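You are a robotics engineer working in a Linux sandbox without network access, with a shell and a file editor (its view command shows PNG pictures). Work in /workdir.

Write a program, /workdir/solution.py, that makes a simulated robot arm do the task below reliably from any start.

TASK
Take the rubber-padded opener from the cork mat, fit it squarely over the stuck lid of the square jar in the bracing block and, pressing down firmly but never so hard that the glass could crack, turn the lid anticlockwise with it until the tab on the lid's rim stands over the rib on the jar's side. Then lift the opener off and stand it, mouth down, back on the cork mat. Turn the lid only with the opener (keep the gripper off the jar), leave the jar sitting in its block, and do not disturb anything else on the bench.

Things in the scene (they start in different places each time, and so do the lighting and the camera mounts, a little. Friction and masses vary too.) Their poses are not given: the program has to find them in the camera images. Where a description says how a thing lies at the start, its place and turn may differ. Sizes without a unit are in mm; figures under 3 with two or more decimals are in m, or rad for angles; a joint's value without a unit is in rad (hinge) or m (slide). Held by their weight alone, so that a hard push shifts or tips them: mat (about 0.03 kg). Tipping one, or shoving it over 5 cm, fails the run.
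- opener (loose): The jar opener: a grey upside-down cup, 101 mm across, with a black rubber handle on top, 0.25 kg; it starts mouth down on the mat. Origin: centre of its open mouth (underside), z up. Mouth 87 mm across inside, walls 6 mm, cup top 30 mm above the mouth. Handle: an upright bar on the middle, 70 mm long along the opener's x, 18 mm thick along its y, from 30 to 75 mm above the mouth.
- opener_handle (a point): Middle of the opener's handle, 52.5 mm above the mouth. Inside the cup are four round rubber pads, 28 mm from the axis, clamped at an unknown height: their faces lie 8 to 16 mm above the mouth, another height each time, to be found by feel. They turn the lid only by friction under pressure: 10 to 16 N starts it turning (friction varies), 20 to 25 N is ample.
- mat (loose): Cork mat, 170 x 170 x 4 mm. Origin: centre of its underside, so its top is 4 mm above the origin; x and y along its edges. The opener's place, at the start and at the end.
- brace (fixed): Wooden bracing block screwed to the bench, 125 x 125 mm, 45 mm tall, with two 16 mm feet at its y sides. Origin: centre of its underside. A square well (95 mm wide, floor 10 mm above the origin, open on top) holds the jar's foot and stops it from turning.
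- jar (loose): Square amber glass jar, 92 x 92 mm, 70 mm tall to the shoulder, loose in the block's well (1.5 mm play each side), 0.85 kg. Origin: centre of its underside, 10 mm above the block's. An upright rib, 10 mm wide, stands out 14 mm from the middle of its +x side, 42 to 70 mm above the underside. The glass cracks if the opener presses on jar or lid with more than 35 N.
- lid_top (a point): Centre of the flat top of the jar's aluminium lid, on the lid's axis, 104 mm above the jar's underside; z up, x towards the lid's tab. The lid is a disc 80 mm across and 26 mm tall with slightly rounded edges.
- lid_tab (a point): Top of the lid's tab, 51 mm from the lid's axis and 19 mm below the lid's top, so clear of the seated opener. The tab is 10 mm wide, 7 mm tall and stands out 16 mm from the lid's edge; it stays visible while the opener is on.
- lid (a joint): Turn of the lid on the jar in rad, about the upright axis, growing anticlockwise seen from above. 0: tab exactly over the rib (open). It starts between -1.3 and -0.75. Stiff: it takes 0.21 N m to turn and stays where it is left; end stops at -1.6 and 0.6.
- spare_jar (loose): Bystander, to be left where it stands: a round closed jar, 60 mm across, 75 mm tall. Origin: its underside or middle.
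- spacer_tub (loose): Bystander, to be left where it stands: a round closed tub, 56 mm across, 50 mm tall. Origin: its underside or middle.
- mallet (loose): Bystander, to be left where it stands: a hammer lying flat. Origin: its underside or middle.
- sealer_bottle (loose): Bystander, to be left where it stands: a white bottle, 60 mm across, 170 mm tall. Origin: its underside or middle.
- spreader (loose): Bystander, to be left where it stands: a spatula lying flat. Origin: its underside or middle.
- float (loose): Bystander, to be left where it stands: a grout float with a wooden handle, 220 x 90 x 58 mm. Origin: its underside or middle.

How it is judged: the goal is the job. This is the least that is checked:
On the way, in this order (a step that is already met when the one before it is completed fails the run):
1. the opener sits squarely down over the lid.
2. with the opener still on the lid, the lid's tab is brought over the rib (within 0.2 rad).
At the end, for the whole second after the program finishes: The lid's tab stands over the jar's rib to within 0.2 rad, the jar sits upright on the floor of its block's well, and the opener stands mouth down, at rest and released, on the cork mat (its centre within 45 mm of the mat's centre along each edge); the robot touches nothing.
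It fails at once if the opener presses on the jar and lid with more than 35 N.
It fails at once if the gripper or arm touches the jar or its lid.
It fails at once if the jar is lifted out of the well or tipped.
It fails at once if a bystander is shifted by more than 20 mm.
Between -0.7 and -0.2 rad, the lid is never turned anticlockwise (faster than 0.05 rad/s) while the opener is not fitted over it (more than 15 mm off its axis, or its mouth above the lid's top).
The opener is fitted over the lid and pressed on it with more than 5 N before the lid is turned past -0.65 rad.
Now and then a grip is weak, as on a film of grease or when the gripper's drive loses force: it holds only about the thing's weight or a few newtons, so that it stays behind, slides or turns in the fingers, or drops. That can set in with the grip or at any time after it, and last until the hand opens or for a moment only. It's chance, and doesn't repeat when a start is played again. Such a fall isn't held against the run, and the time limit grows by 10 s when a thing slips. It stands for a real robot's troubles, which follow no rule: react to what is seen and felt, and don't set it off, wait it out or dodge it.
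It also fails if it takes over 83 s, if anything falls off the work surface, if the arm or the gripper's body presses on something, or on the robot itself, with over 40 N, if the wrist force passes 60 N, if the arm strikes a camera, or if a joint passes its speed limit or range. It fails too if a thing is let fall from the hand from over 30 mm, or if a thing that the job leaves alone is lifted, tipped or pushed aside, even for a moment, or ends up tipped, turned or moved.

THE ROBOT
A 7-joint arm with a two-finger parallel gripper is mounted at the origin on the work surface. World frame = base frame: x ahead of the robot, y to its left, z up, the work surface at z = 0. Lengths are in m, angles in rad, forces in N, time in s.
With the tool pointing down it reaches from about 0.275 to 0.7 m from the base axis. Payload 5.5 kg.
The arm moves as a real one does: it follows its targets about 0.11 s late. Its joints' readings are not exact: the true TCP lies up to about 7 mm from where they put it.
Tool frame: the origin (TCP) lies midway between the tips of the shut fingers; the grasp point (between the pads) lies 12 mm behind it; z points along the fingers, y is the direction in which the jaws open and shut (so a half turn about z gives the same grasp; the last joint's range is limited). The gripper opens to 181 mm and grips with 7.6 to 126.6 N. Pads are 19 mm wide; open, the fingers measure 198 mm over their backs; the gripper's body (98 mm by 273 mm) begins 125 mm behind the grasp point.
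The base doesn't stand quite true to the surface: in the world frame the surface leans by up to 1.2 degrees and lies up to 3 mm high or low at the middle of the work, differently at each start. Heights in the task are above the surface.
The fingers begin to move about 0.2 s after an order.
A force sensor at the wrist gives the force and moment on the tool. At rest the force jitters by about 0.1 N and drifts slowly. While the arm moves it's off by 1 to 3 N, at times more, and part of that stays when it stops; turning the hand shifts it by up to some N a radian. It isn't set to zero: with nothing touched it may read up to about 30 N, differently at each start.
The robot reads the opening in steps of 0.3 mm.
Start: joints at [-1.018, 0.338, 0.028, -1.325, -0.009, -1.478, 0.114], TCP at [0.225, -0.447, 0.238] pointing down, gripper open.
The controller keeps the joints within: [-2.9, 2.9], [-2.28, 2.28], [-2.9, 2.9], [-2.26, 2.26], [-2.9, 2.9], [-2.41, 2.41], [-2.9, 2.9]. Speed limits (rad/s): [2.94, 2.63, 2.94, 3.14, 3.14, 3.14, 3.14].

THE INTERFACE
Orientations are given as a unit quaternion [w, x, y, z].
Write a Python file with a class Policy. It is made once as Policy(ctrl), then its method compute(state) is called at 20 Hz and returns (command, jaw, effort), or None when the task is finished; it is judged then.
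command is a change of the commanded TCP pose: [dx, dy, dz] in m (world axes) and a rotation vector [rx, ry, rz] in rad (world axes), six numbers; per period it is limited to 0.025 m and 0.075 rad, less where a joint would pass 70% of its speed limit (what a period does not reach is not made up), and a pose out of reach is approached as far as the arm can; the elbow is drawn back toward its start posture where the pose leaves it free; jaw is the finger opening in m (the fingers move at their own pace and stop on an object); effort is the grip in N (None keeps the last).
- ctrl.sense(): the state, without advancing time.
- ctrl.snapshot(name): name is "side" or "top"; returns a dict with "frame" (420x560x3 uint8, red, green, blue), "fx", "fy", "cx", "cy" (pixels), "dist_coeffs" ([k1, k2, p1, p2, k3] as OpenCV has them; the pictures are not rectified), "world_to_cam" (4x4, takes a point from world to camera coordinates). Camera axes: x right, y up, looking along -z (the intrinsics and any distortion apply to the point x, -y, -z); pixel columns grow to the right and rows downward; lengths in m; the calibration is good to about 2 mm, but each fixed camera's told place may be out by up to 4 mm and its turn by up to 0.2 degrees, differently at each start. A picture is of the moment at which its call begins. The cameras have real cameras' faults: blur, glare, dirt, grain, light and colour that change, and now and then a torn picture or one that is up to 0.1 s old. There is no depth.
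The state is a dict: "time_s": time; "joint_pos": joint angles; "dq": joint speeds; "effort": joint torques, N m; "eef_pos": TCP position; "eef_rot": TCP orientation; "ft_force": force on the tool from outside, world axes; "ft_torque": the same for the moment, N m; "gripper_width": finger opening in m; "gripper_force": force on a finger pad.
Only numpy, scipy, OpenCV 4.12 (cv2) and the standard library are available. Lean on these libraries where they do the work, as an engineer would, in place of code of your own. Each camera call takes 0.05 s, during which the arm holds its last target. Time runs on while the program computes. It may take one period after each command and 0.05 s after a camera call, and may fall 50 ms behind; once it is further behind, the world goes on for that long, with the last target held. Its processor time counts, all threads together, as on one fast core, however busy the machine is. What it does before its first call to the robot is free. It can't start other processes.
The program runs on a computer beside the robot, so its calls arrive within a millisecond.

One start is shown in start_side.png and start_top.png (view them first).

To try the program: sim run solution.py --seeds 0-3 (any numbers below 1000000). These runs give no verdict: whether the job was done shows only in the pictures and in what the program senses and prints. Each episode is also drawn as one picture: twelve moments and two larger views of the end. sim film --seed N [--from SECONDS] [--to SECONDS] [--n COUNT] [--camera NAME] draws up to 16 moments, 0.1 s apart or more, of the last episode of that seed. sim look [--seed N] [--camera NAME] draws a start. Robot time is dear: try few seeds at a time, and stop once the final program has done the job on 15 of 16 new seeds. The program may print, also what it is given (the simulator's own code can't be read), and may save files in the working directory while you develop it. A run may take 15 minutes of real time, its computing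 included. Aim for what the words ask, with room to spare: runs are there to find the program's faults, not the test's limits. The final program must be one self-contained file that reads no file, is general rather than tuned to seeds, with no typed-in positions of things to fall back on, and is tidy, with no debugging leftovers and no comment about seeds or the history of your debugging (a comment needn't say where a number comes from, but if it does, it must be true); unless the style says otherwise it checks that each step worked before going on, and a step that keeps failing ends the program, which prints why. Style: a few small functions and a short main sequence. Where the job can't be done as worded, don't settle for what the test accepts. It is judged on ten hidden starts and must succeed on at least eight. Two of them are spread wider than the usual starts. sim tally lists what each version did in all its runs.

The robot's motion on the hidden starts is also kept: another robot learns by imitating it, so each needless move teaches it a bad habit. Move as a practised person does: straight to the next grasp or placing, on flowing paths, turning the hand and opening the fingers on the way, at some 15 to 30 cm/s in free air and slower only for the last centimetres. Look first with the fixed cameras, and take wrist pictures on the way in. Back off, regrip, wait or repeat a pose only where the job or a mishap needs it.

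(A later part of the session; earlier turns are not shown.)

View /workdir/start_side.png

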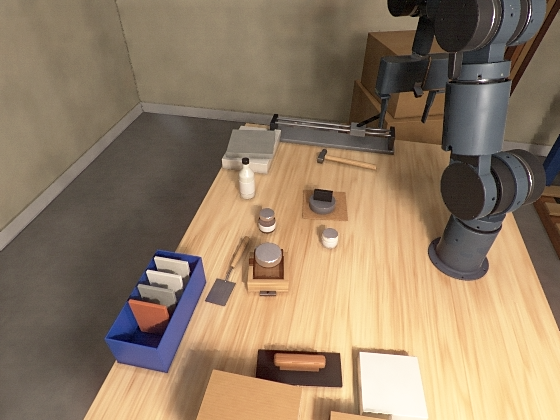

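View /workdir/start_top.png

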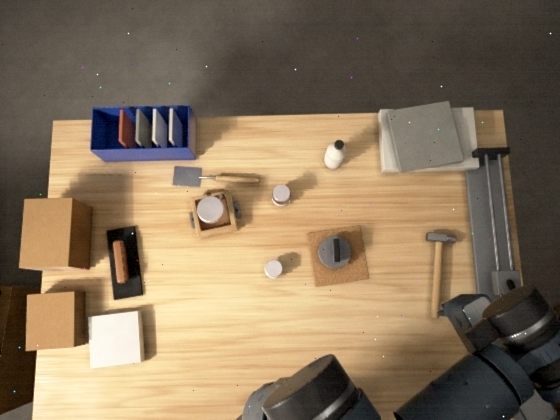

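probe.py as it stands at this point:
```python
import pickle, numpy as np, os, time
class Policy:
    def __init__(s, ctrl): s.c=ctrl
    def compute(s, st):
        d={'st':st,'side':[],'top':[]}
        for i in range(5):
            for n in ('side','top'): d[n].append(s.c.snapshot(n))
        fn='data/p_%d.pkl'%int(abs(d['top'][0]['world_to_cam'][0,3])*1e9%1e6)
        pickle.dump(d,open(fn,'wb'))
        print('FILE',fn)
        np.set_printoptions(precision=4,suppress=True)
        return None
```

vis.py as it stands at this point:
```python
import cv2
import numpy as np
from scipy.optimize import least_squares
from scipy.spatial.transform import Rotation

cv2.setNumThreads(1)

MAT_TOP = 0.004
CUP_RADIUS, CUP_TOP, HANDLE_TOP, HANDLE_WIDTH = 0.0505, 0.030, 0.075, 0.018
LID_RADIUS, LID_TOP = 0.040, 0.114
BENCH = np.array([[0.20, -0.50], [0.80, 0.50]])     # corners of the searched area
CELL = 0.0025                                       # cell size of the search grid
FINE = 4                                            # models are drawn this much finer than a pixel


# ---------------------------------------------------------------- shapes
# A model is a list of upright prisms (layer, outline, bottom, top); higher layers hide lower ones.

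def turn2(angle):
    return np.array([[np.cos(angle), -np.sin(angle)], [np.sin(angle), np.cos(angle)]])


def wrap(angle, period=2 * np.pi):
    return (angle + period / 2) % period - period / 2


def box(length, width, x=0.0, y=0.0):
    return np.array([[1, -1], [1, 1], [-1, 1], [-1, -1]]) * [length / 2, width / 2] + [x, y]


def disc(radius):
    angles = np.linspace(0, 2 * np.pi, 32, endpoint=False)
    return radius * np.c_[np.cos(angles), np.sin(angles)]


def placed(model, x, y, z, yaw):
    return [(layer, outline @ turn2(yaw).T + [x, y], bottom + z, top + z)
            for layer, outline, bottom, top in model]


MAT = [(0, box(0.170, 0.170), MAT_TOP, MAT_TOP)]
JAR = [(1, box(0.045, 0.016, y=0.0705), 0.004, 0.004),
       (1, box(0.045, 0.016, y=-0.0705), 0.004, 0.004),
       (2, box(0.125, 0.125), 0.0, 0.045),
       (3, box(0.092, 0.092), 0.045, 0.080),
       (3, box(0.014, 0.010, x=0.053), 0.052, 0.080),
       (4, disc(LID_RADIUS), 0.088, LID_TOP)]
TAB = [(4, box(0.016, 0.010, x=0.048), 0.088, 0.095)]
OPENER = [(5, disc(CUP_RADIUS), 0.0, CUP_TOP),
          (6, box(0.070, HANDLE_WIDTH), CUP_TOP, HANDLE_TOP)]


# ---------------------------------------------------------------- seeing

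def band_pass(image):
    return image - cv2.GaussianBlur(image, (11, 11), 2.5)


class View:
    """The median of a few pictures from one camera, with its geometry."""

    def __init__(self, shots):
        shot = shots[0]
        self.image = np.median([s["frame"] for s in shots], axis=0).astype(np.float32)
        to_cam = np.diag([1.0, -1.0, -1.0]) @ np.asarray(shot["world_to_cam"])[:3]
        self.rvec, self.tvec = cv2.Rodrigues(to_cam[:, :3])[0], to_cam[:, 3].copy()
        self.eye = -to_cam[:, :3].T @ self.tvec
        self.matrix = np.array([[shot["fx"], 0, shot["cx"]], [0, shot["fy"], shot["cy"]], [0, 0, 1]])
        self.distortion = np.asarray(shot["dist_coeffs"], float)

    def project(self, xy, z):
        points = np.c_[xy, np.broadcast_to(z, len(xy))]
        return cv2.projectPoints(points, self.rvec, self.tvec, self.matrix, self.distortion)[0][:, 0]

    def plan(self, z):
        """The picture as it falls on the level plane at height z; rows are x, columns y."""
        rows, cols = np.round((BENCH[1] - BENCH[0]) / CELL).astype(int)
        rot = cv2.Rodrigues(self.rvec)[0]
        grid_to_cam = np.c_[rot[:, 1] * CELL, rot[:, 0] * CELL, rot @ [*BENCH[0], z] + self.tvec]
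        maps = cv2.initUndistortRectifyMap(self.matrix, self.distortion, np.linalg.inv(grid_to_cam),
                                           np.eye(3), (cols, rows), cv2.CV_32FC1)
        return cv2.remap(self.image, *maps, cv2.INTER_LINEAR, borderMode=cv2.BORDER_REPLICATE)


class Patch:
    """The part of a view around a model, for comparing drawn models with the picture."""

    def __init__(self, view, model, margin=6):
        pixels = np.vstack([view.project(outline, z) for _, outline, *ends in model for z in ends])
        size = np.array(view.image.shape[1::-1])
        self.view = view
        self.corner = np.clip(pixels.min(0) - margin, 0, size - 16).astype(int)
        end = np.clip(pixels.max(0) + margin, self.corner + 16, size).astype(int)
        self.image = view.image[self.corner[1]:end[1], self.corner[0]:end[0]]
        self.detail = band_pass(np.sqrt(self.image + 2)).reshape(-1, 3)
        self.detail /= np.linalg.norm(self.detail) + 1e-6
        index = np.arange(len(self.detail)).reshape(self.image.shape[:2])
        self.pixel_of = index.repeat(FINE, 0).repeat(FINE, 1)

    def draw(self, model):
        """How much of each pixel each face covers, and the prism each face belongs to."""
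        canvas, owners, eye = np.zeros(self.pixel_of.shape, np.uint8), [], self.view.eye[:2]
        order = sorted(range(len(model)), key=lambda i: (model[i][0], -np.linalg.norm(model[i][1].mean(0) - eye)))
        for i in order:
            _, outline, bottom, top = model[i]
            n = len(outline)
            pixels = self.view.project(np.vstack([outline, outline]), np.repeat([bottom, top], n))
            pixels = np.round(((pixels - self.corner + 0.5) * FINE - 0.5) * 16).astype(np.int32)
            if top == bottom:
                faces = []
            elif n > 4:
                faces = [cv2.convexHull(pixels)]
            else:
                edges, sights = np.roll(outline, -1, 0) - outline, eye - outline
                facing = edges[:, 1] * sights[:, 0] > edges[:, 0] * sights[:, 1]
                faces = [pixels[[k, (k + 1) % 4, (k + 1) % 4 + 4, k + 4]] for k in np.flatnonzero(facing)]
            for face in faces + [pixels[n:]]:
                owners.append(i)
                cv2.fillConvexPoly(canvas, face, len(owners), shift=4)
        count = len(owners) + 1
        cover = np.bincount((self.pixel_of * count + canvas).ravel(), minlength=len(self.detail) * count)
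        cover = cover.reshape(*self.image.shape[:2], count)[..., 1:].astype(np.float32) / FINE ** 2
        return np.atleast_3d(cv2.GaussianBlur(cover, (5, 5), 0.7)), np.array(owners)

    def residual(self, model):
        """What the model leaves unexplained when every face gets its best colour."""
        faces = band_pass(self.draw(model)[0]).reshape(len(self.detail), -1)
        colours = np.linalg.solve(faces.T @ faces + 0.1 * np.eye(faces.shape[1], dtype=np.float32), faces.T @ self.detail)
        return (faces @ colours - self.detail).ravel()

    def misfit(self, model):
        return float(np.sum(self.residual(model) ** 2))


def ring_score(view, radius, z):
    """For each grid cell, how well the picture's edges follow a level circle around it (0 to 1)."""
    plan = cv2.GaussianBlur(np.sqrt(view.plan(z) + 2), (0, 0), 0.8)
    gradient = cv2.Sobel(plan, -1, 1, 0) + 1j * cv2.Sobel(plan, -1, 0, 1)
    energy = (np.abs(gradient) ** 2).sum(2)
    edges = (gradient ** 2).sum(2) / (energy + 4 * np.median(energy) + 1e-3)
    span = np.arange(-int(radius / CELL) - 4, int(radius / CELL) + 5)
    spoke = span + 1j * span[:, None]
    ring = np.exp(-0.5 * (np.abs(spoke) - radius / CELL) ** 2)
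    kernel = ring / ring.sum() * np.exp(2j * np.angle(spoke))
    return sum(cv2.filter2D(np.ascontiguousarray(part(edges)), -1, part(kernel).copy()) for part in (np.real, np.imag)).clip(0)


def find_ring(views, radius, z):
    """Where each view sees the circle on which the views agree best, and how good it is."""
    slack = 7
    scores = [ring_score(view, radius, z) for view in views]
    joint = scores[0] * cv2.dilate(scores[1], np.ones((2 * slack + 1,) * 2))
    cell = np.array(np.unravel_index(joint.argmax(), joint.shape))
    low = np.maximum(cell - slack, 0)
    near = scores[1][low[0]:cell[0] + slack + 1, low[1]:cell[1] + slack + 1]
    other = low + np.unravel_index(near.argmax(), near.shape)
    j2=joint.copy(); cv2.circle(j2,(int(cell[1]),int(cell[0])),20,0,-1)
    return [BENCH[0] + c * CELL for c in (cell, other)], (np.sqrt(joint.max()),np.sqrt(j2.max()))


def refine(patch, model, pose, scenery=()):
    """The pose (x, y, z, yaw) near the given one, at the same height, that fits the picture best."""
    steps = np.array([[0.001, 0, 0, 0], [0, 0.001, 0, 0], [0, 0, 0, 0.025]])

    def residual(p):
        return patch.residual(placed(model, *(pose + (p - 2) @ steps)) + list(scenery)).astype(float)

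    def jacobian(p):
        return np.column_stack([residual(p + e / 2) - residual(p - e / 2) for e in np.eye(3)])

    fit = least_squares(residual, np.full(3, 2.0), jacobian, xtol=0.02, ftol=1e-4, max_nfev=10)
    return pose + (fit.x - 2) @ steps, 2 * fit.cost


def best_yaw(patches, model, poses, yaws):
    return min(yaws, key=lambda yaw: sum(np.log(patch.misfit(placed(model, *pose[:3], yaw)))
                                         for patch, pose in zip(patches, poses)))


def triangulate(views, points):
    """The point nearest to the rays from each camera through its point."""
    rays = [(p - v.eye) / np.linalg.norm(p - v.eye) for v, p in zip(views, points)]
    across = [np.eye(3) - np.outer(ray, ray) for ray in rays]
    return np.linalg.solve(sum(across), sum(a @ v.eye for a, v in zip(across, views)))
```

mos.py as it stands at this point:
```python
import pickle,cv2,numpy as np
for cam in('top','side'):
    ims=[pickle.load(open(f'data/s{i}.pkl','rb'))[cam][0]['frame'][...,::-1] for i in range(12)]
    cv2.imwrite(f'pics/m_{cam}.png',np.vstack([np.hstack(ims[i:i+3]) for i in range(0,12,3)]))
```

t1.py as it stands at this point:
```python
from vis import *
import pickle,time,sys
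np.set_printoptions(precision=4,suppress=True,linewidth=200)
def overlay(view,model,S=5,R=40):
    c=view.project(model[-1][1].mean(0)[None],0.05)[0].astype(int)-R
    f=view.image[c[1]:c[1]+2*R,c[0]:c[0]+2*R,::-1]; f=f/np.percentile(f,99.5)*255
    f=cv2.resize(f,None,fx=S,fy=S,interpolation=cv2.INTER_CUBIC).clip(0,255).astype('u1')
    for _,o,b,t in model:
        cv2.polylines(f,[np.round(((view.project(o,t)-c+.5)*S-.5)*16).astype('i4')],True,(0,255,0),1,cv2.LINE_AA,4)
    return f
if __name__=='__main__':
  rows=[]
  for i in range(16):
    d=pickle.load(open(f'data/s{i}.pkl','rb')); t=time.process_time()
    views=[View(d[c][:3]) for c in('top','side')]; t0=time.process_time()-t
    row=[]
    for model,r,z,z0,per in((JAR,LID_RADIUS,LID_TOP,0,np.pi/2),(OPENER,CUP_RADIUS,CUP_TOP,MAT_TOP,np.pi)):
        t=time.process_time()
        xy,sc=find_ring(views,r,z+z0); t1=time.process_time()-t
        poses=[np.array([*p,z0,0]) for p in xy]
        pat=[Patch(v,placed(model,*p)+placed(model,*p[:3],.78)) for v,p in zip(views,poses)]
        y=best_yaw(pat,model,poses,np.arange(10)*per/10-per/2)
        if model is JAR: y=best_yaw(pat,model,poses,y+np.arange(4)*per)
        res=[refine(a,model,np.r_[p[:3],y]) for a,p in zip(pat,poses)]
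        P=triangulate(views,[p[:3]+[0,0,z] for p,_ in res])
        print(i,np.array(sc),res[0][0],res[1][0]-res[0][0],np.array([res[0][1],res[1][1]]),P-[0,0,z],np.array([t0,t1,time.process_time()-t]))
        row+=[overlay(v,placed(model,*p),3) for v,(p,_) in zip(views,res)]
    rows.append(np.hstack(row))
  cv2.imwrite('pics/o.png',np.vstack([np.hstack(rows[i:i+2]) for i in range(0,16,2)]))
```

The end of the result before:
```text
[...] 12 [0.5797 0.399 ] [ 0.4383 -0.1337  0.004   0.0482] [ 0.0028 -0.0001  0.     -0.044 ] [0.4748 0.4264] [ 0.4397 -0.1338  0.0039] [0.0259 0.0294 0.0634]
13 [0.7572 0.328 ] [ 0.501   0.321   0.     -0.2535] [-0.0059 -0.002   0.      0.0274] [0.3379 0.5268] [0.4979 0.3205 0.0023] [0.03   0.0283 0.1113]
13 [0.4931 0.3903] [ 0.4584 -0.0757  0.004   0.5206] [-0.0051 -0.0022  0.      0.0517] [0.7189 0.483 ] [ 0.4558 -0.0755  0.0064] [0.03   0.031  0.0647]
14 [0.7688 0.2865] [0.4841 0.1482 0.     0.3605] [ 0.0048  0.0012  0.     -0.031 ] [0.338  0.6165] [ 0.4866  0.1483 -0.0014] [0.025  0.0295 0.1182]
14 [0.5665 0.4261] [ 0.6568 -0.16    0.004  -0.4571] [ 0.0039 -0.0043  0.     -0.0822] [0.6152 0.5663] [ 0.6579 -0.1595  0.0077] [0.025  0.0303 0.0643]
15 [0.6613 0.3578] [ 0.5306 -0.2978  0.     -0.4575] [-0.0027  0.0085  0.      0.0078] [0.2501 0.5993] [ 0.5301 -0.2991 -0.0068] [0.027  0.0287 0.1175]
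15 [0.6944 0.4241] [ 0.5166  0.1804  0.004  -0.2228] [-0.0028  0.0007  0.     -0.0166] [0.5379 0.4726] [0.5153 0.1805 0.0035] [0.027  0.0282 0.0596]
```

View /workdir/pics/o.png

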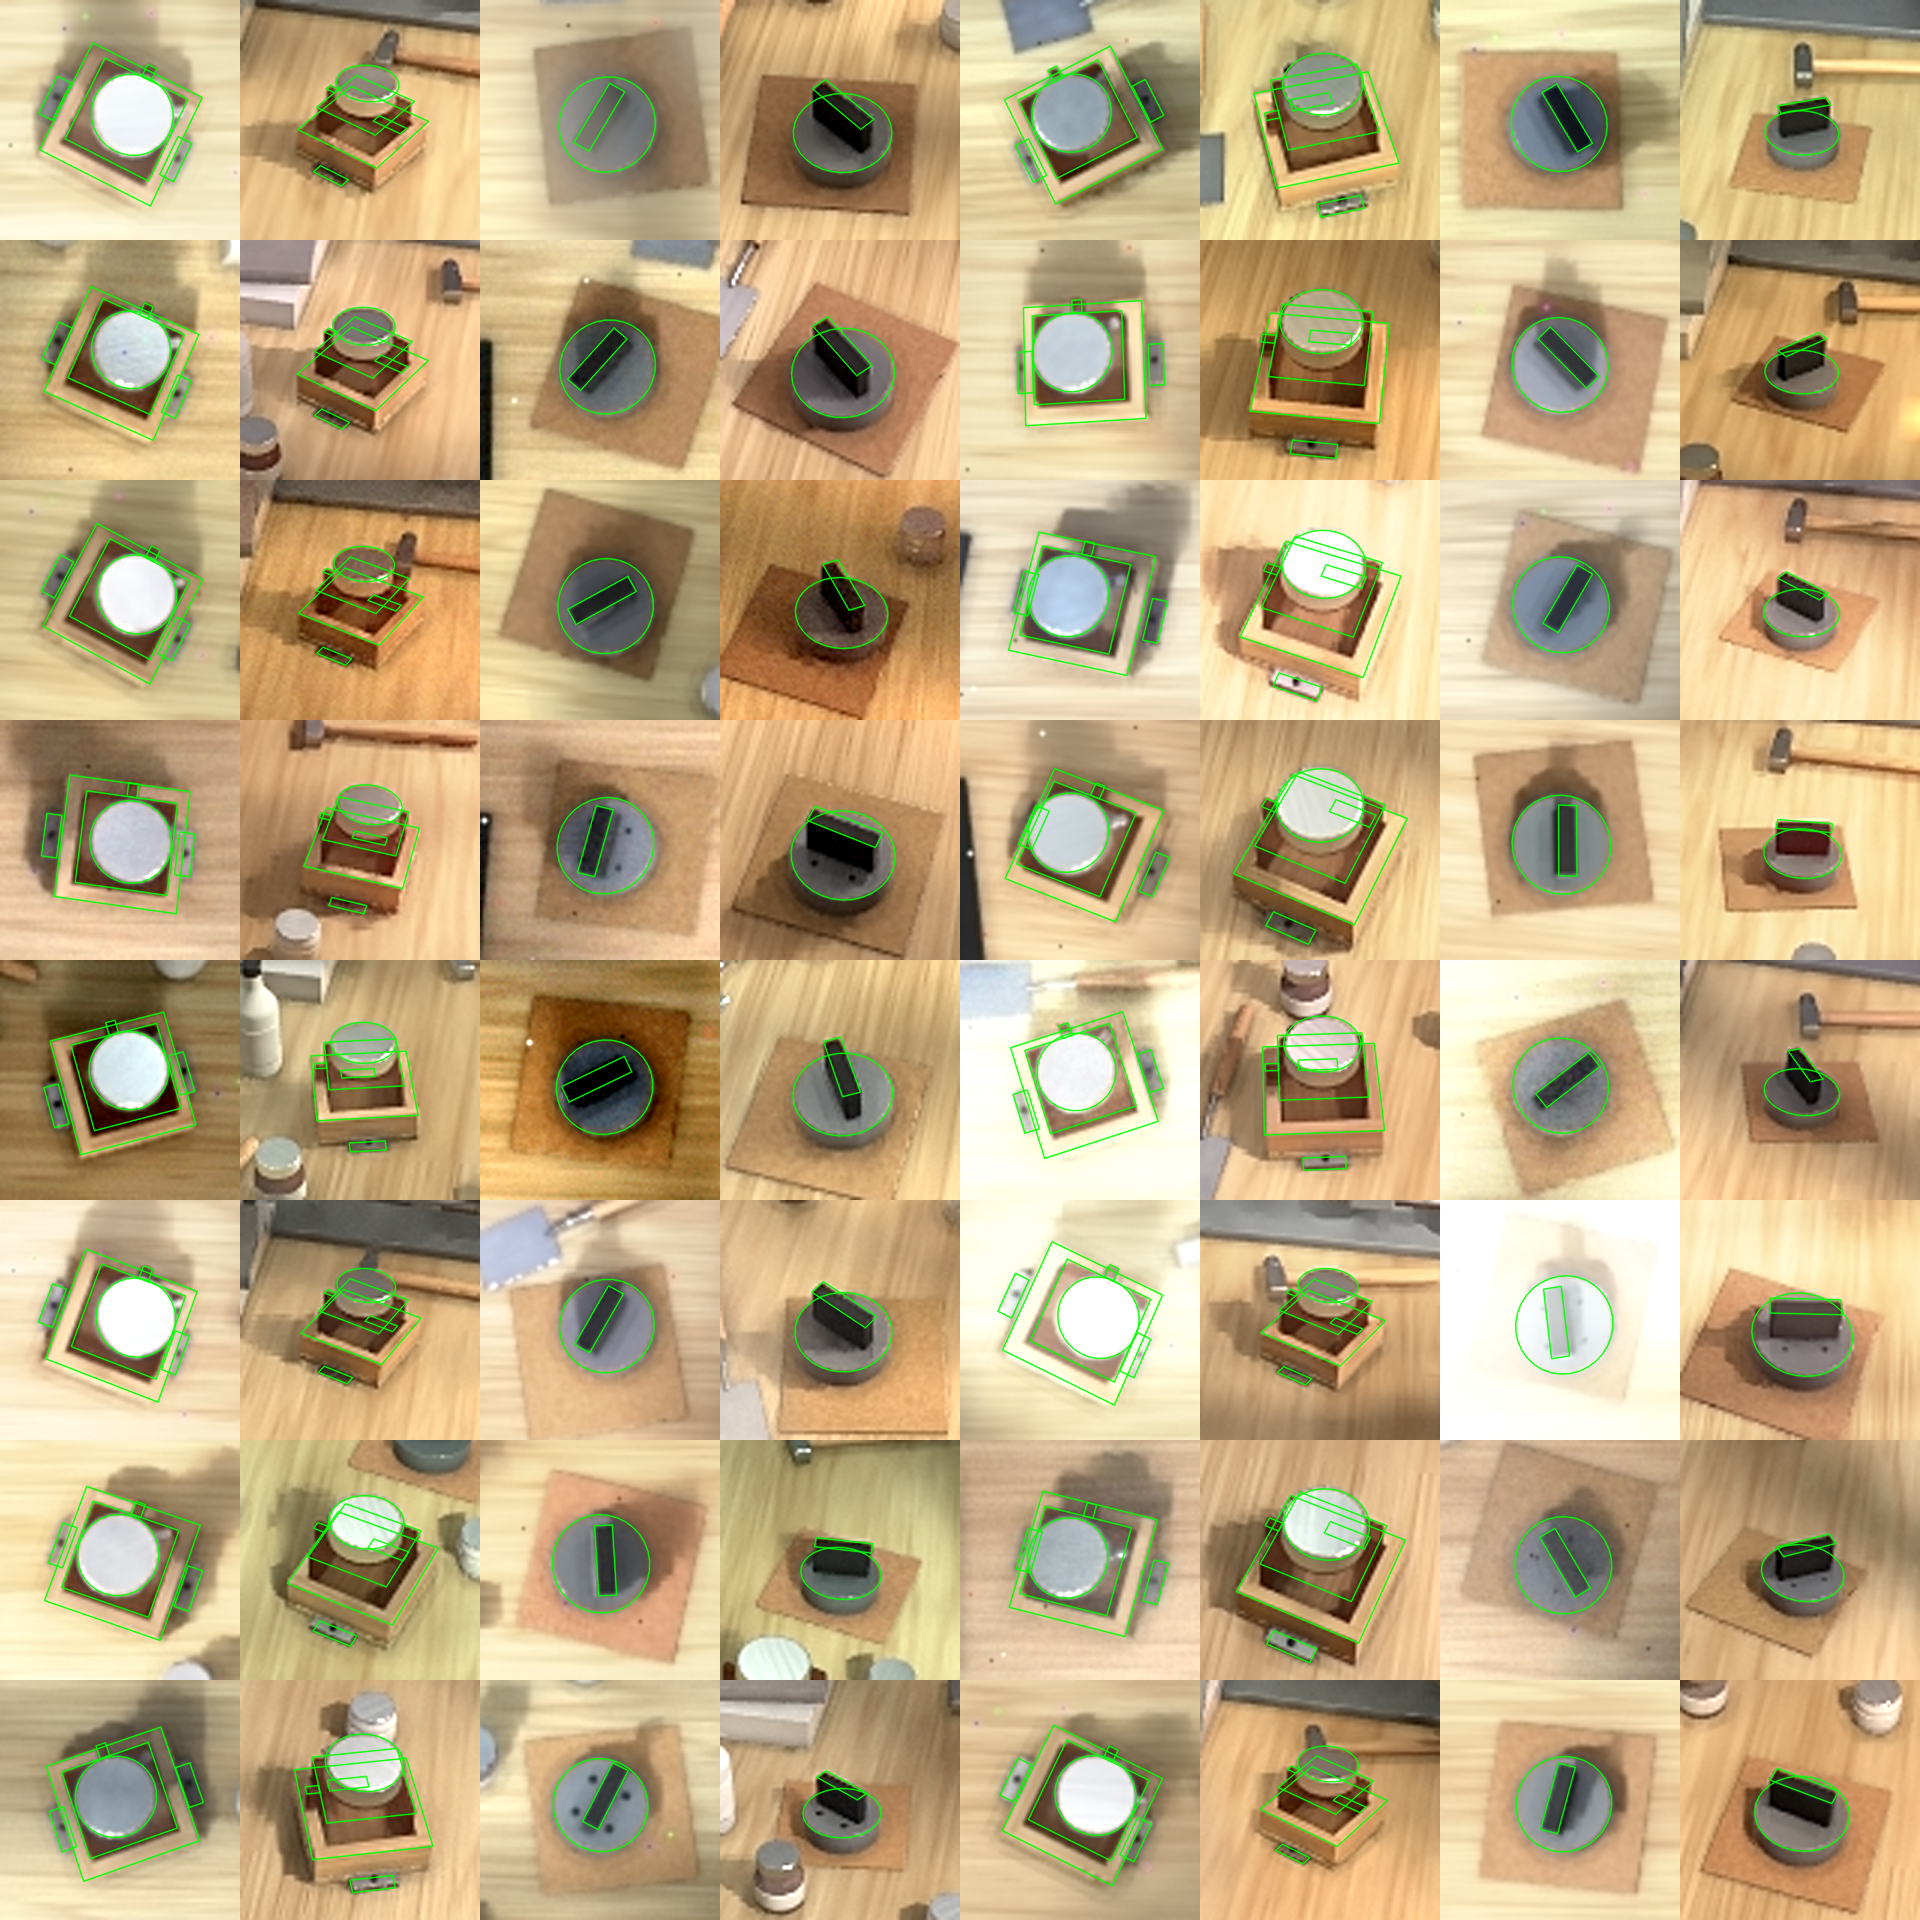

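```bash
cd /workdir; sim run probe.py --seeds 16-39 > log.txt; awk '/^seed/{s=$2; sub(":","",s)} /FILE/{print "mv "$2" data/s"s".pkl"}' log.txt | sh
python3 - <<'E'
s=open('vis.py').read()
a=s.index('def find_ring'); b=s.index('def refine')
s=s[:a]+'''def find_rings(views, radius, z, count):
    """The circles on which both views agree best, each as the place where each view sees it."""
    slack = 9
    first, second = (ring_score(view, radius, z) for view in views)
    joint = (first + 0.1) * (cv2.dilate(second, np.ones((2 * slack + 1,) * 2)) + 0.1)
    for _ in range(count):
        cell = np.array(np.unravel_index(joint.argmax(), joint.shape))
        low = np.maximum(cell - slack, 0)
        near = np.s_[low[0]:cell[0] + slack + 1, low[1]:cell[1] + slack + 1]
        other = low + np.unravel_index(second[near].argmax(), second[near].shape)
        joint[near] = 0
        yield [BENCH[0] + c * CELL for c in (cell, other)]


'''+s[b:]
s+='''

class Sighting:
    """A model fitted to both views: its pose as each camera has it, and their joint verdict."""

    def __init__(self, views, model, places, z, symmetry, fine_symmetry):
        poses = [np.array([*xy, z, 0.0]) for xy in places]
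        patches = [Patch(v, placed(model, *p) + placed(model, *p[:3], np.pi / 4)) for v, p in zip(views, poses)]
        yaw = best_yaw(patches, model, poses, np.linspace(-0.5, 0.4, 10) * symmetry)
        yaw = best_yaw(patches, model, poses, yaw + np.arange(0, fine_symmetry - 0.1, symmetry))
        fits = [refine(patch, model, np.r_[pose[:3], yaw]) for patch, pose in zip(patches, poses)]
        self.poses = [pose for pose, _ in fits]
        self.q = qualities = [1 - misfit for _, misfit in fits]
        middle = np.array([0, 0, 0.7 * model[-1][3]])
        self.quality = np.mean(qualities)
        self.position = triangulate(views, [pose[:3] + middle for pose in self.poses]) - middle
        self.yaw = wrap(np.average([pose[3] for pose in self.poses], weights=np.square(qualities) + 1e-6))
'''
open('vis.py','w').write(s)
E
cat > t2.py <<'E'
from t1 import *
rows=[]
for i in range(40):
    d=pickle.load(open(f'data/s{i}.pkl','rb'))
    views=[View(d[c][:3]) for c in('top','side')]
    js=[Sighting(views,JAR,p,0,np.pi/2,2*np.pi) for p in find_rings(views,LID_RADIUS,LID_TOP,2)]
    os_=[Sighting(views,OPENER,p,MAT_TOP,np.pi,np.pi) for p in find_rings(views,CUP_RADIUS,.034,3)]
    j=js[0]; p=j.poses[0]; base=placed(JAR,*p); pa=Patch(views[0],base)
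    an=np.arange(-1.6,.6,.03); g=np.array([pa.misfit(base)-pa.misfit(base+placed(TAB,*p[:3],j.yaw+a)) for a in an])
    a=an[g.argmax()]
    pats=[Patch(v,placed(JAR,*q)) for v,q in zip(views,j.poses)]
    quad=np.array([sum(np.log(x.misfit(placed(JAR,*q[:3],q[3]+k*np.pi/2))) for x,q in zip(pats,j.poses)) for k in range(4)])
    print(i,np.array([x.quality for x in js]).round(2),np.array([x.quality for x in os_]).round(2),[int(np.linalg.norm(x.position-j.position)<.08) for x in os_],'yaw %.2f'%j.yaw,(quad[1:]-quad[0]).round(2),'tab %.2f %.4f %.4f'%(a,g.max(),g[abs(an-a)>.25].max()))
    f=overlay(views[0],placed(TAB,*p[:3],j.yaw+a),4,28)
    cv2.polylines(f,[np.c_[np.arange(len(g))*3,220-g/g.max()*50].astype('i4')],False,(255,0,0))
    rows.append(f)
cv2.imwrite('pics/o.png',np.vstack([np.hstack(rows[i:i+8]) for i in range(0,40,8)]))
E
OMP_NUM_THREADS=1 python3 t2.py
```

View /workdir/pics/o.png

```text
0 [0.52 0.21] [0.41 0.05 0.26] [0, 1, 0] yaw -0.48 [0.19 0.17 0.17] tab -1.00 0.0317 0.0103
1 [0.54 0.31] [0.56 0.38 0.05] [0, 0, 1] yaw 0.44 [0.27 0.26 0.23] tab -0.88 0.0124 0.0025
2 [0.58 0.3 ] [0.44 0.27 0.07] [0, 0, 1] yaw -0.42 [0.27 0.3  0.27] tab -0.91 0.0427 0.0059
3 [0.63 0.35] [0.5  0.06 0.26] [0, 1, 0] yaw 0.08 [0.42 0.25 0.41] tab -0.91 0.0226 0.0021
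4 [0.55 0.27] [0.36 0.24 0.05] [0, 0, 1] yaw -0.42 [0.26 0.18 0.23] tab -0.79 0.0450 0.0049
5 [0.56 0.27] [0.45 0.1  0.07] [0, 1, 1] yaw -0.22 [0.3  0.3  0.31] tab -1.03 0.0107 0.0007
6 [0.57 0.28] [0.5  0.32 0.07] [0, 0, 1] yaw -0.12 [0.26 0.29 0.23] tab -1.18 0.0034 0.0012
7 [0.59 0.31] [0.48 0.35 0.31] [0, 0, 0] yaw -0.27 [0.22 0.31 0.25] tab -0.88 0.0525 0.0006
8 [0.64 0.32] [0.52 0.07 0.31] [0, 1, 0] yaw 0.28 [0.38 0.29 0.29] tab -0.97 0.0088 0.0007
9 [0.53 0.26] [0.49 0.32 0.05] [0, 0, 1] yaw 0.28 [0.31 0.21 0.29] tab -0.88 0.0262 0.0016
10 [0.58 0.17] [0.4  0.24 0.06] [0, 0, 0] yaw -0.35 [0.32 0.24 0.26] tab -0.88 0.0231 0.0155
11 [0.58 0.29] [0.44 0.29 0.03] [0, 0, 1] yaw -0.47 [0.23 0.26 0.18] tab -1.03 0.0085 0.0059
12 [0.52 0.3 ] [0.55 0.31 0.06] [0, 0, 0] yaw -0.32 [0.17 0.19 0.16] tab -0.76 0.0292 0.0059
13 [0.57 0.29] [0.4  0.08 0.27] [0, 1, 0] yaw -0.24 [0.16 0.2  0.19] tab -1.24 0.0311 0.0089
14 [0.52 0.28] [0.41 0.09 0.09] [0, 1, 1] yaw 0.35 [0.15 0.15 0.13] tab -0.91 0.0138 0.0025
15 [0.58 0.27] [0.49 0.3  0.33] [0, 0, 0] yaw -0.46 [0.24 0.25 0.2 ] tab -1.18 0.0093 0.0039
16 [0.56 0.26] [0.51 0.31 0.29] [0, 0, 0] yaw -0.15 [0.18 0.25 0.17] tab -1.21 0.0157 0.0013
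17 [0.53 0.07] [0.51 0.05 0.11] [0, 1, 0] yaw -0.13 [0.38 0.22 0.34] tab -1.00 0.0081 0.0031
18 [0.54 0.24] [0.57 0.28 0.04] [0, 0, 1] yaw -0.43 [0.26 0.17 0.26] tab -0.61 0.0099 0.0052
19 [0.59 0.28] [0.45 0.05 0.32] [0, 1, 0] yaw -0.44 [0.32 0.29 0.34] tab -1.03 0.0532 0.0038
20 [0.6  0.33] [0.46 0.3  0.07] [0, 0, 1] yaw 0.02 [0.36 0.21 0.38] tab -1.30 0.0792 0.0028
21 [0.54 0.22] [0.24 0.09 0.16] [0, 0, 0] yaw -0.40 [0.2  0.24 0.19] tab -1.21 0.0259 0.0077
22 [0.55 0.29] [0.41 0.26 0.03] [0, 0, 1] yaw 0.15 [0.31 0.32 0.34] tab -1.21 0.0536 0.0127
23 [0.57 0.26] [0.49 0.33 0.07] [0, 0, 1] yaw -0.38 [0.3  0.27 0.29] tab -0.94 0.0752 0.0031
24 [0.57 0.28] [0.41 0.3  0.26] [0, 0, 0] yaw 0.01 [0.21 0.19 0.18] tab -1.09 0.0586 0.0042
25 [0.59 0.25] [0.44 0.09 0.28] [0, 1, 0] yaw -0.12 [0.16 0.12 0.13] tab -0.88 0.0269 0.0007
26 [0.59 0.25] [0.45 0.29 0.07] [0, 0, 1] yaw 0.20 [0.33 0.24 0.28] tab -0.82 0.0318 0.0040
27 [0.39 0.21] [0.57 0.33 0.35] [0, 0, 0] yaw -0.17 [0.16 0.2  0.16] tab -1.12 0.0559 0.0063
28 [0.5  0.11] [0.6  0.27 0.34] [0, 0, 0] yaw -0.46 [0.14 0.17 0.15] tab -1.00 0.0837 0.0099
29 [0.58 0.12] [0.3  0.05 0.18] [0, 1, 0] yaw -0.23 [0.33 0.28 0.28] tab -1.06 0.0186 0.0054
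30 [0.56 0.23] [0.46 0.23 0.07] [0, 0, 1] yaw 0.10 [0.15 0.13 0.1 ] tab -0.88 0.0117 0.0027
31 [0.52 0.27] [0.5  0.05 0.21] [0, 1, 0] yaw -0.03 [0.17 0.18 0.18] tab -1.12 0.0285 0.0007
32 [0.65 0.32] [0.46 0.32 0.35] [0, 0, 0] yaw -0.18 [0.42 0.25 0.41] tab -1.21 0.0380 0.0028
33 [0.54 0.26] [0.41 0.04 0.04] [0, 1, 1] yaw -0.25 [0.3  0.28 0.31] tab -1.27 0.0345 0.0031
34 [0.62 0.34] [0.5  0.29 0.07] [0, 0, 1] yaw 0.15 [0.34 0.25 0.34] tab -0.19 0.0167 0.0104
35 [0.51 0.22] [0.49 0.07 0.26] [0, 1, 0] yaw 0.44 [0.12 0.1  0.11] tab -0.94 0.0274 0.0092
36 [0.61 0.13] [0.43 0.27 0.06] [0, 0, 1] yaw -0.09 [0.4  0.38 0.31] tab -1.03 0.0089 0.0014
37 [0.54 0.27] [0.48 0.31 0.36] [0, 0, 0] yaw 0.21 [0.27 0.18 0.29] tab -0.91 0.0566 0.0080
38 [0.44 0.15] [0.33 0.07 0.25] [0, 1, 0] yaw 0.14 [0.17 0.11 0.09] tab 0.11 0.0034 0.0019
39 [0.6 0.3] [0.51 0.31 0.09] [0, 0, 1] yaw -0.19 [0.23 0.3  0.24] tab -0.76 0.0507 0.0117
```

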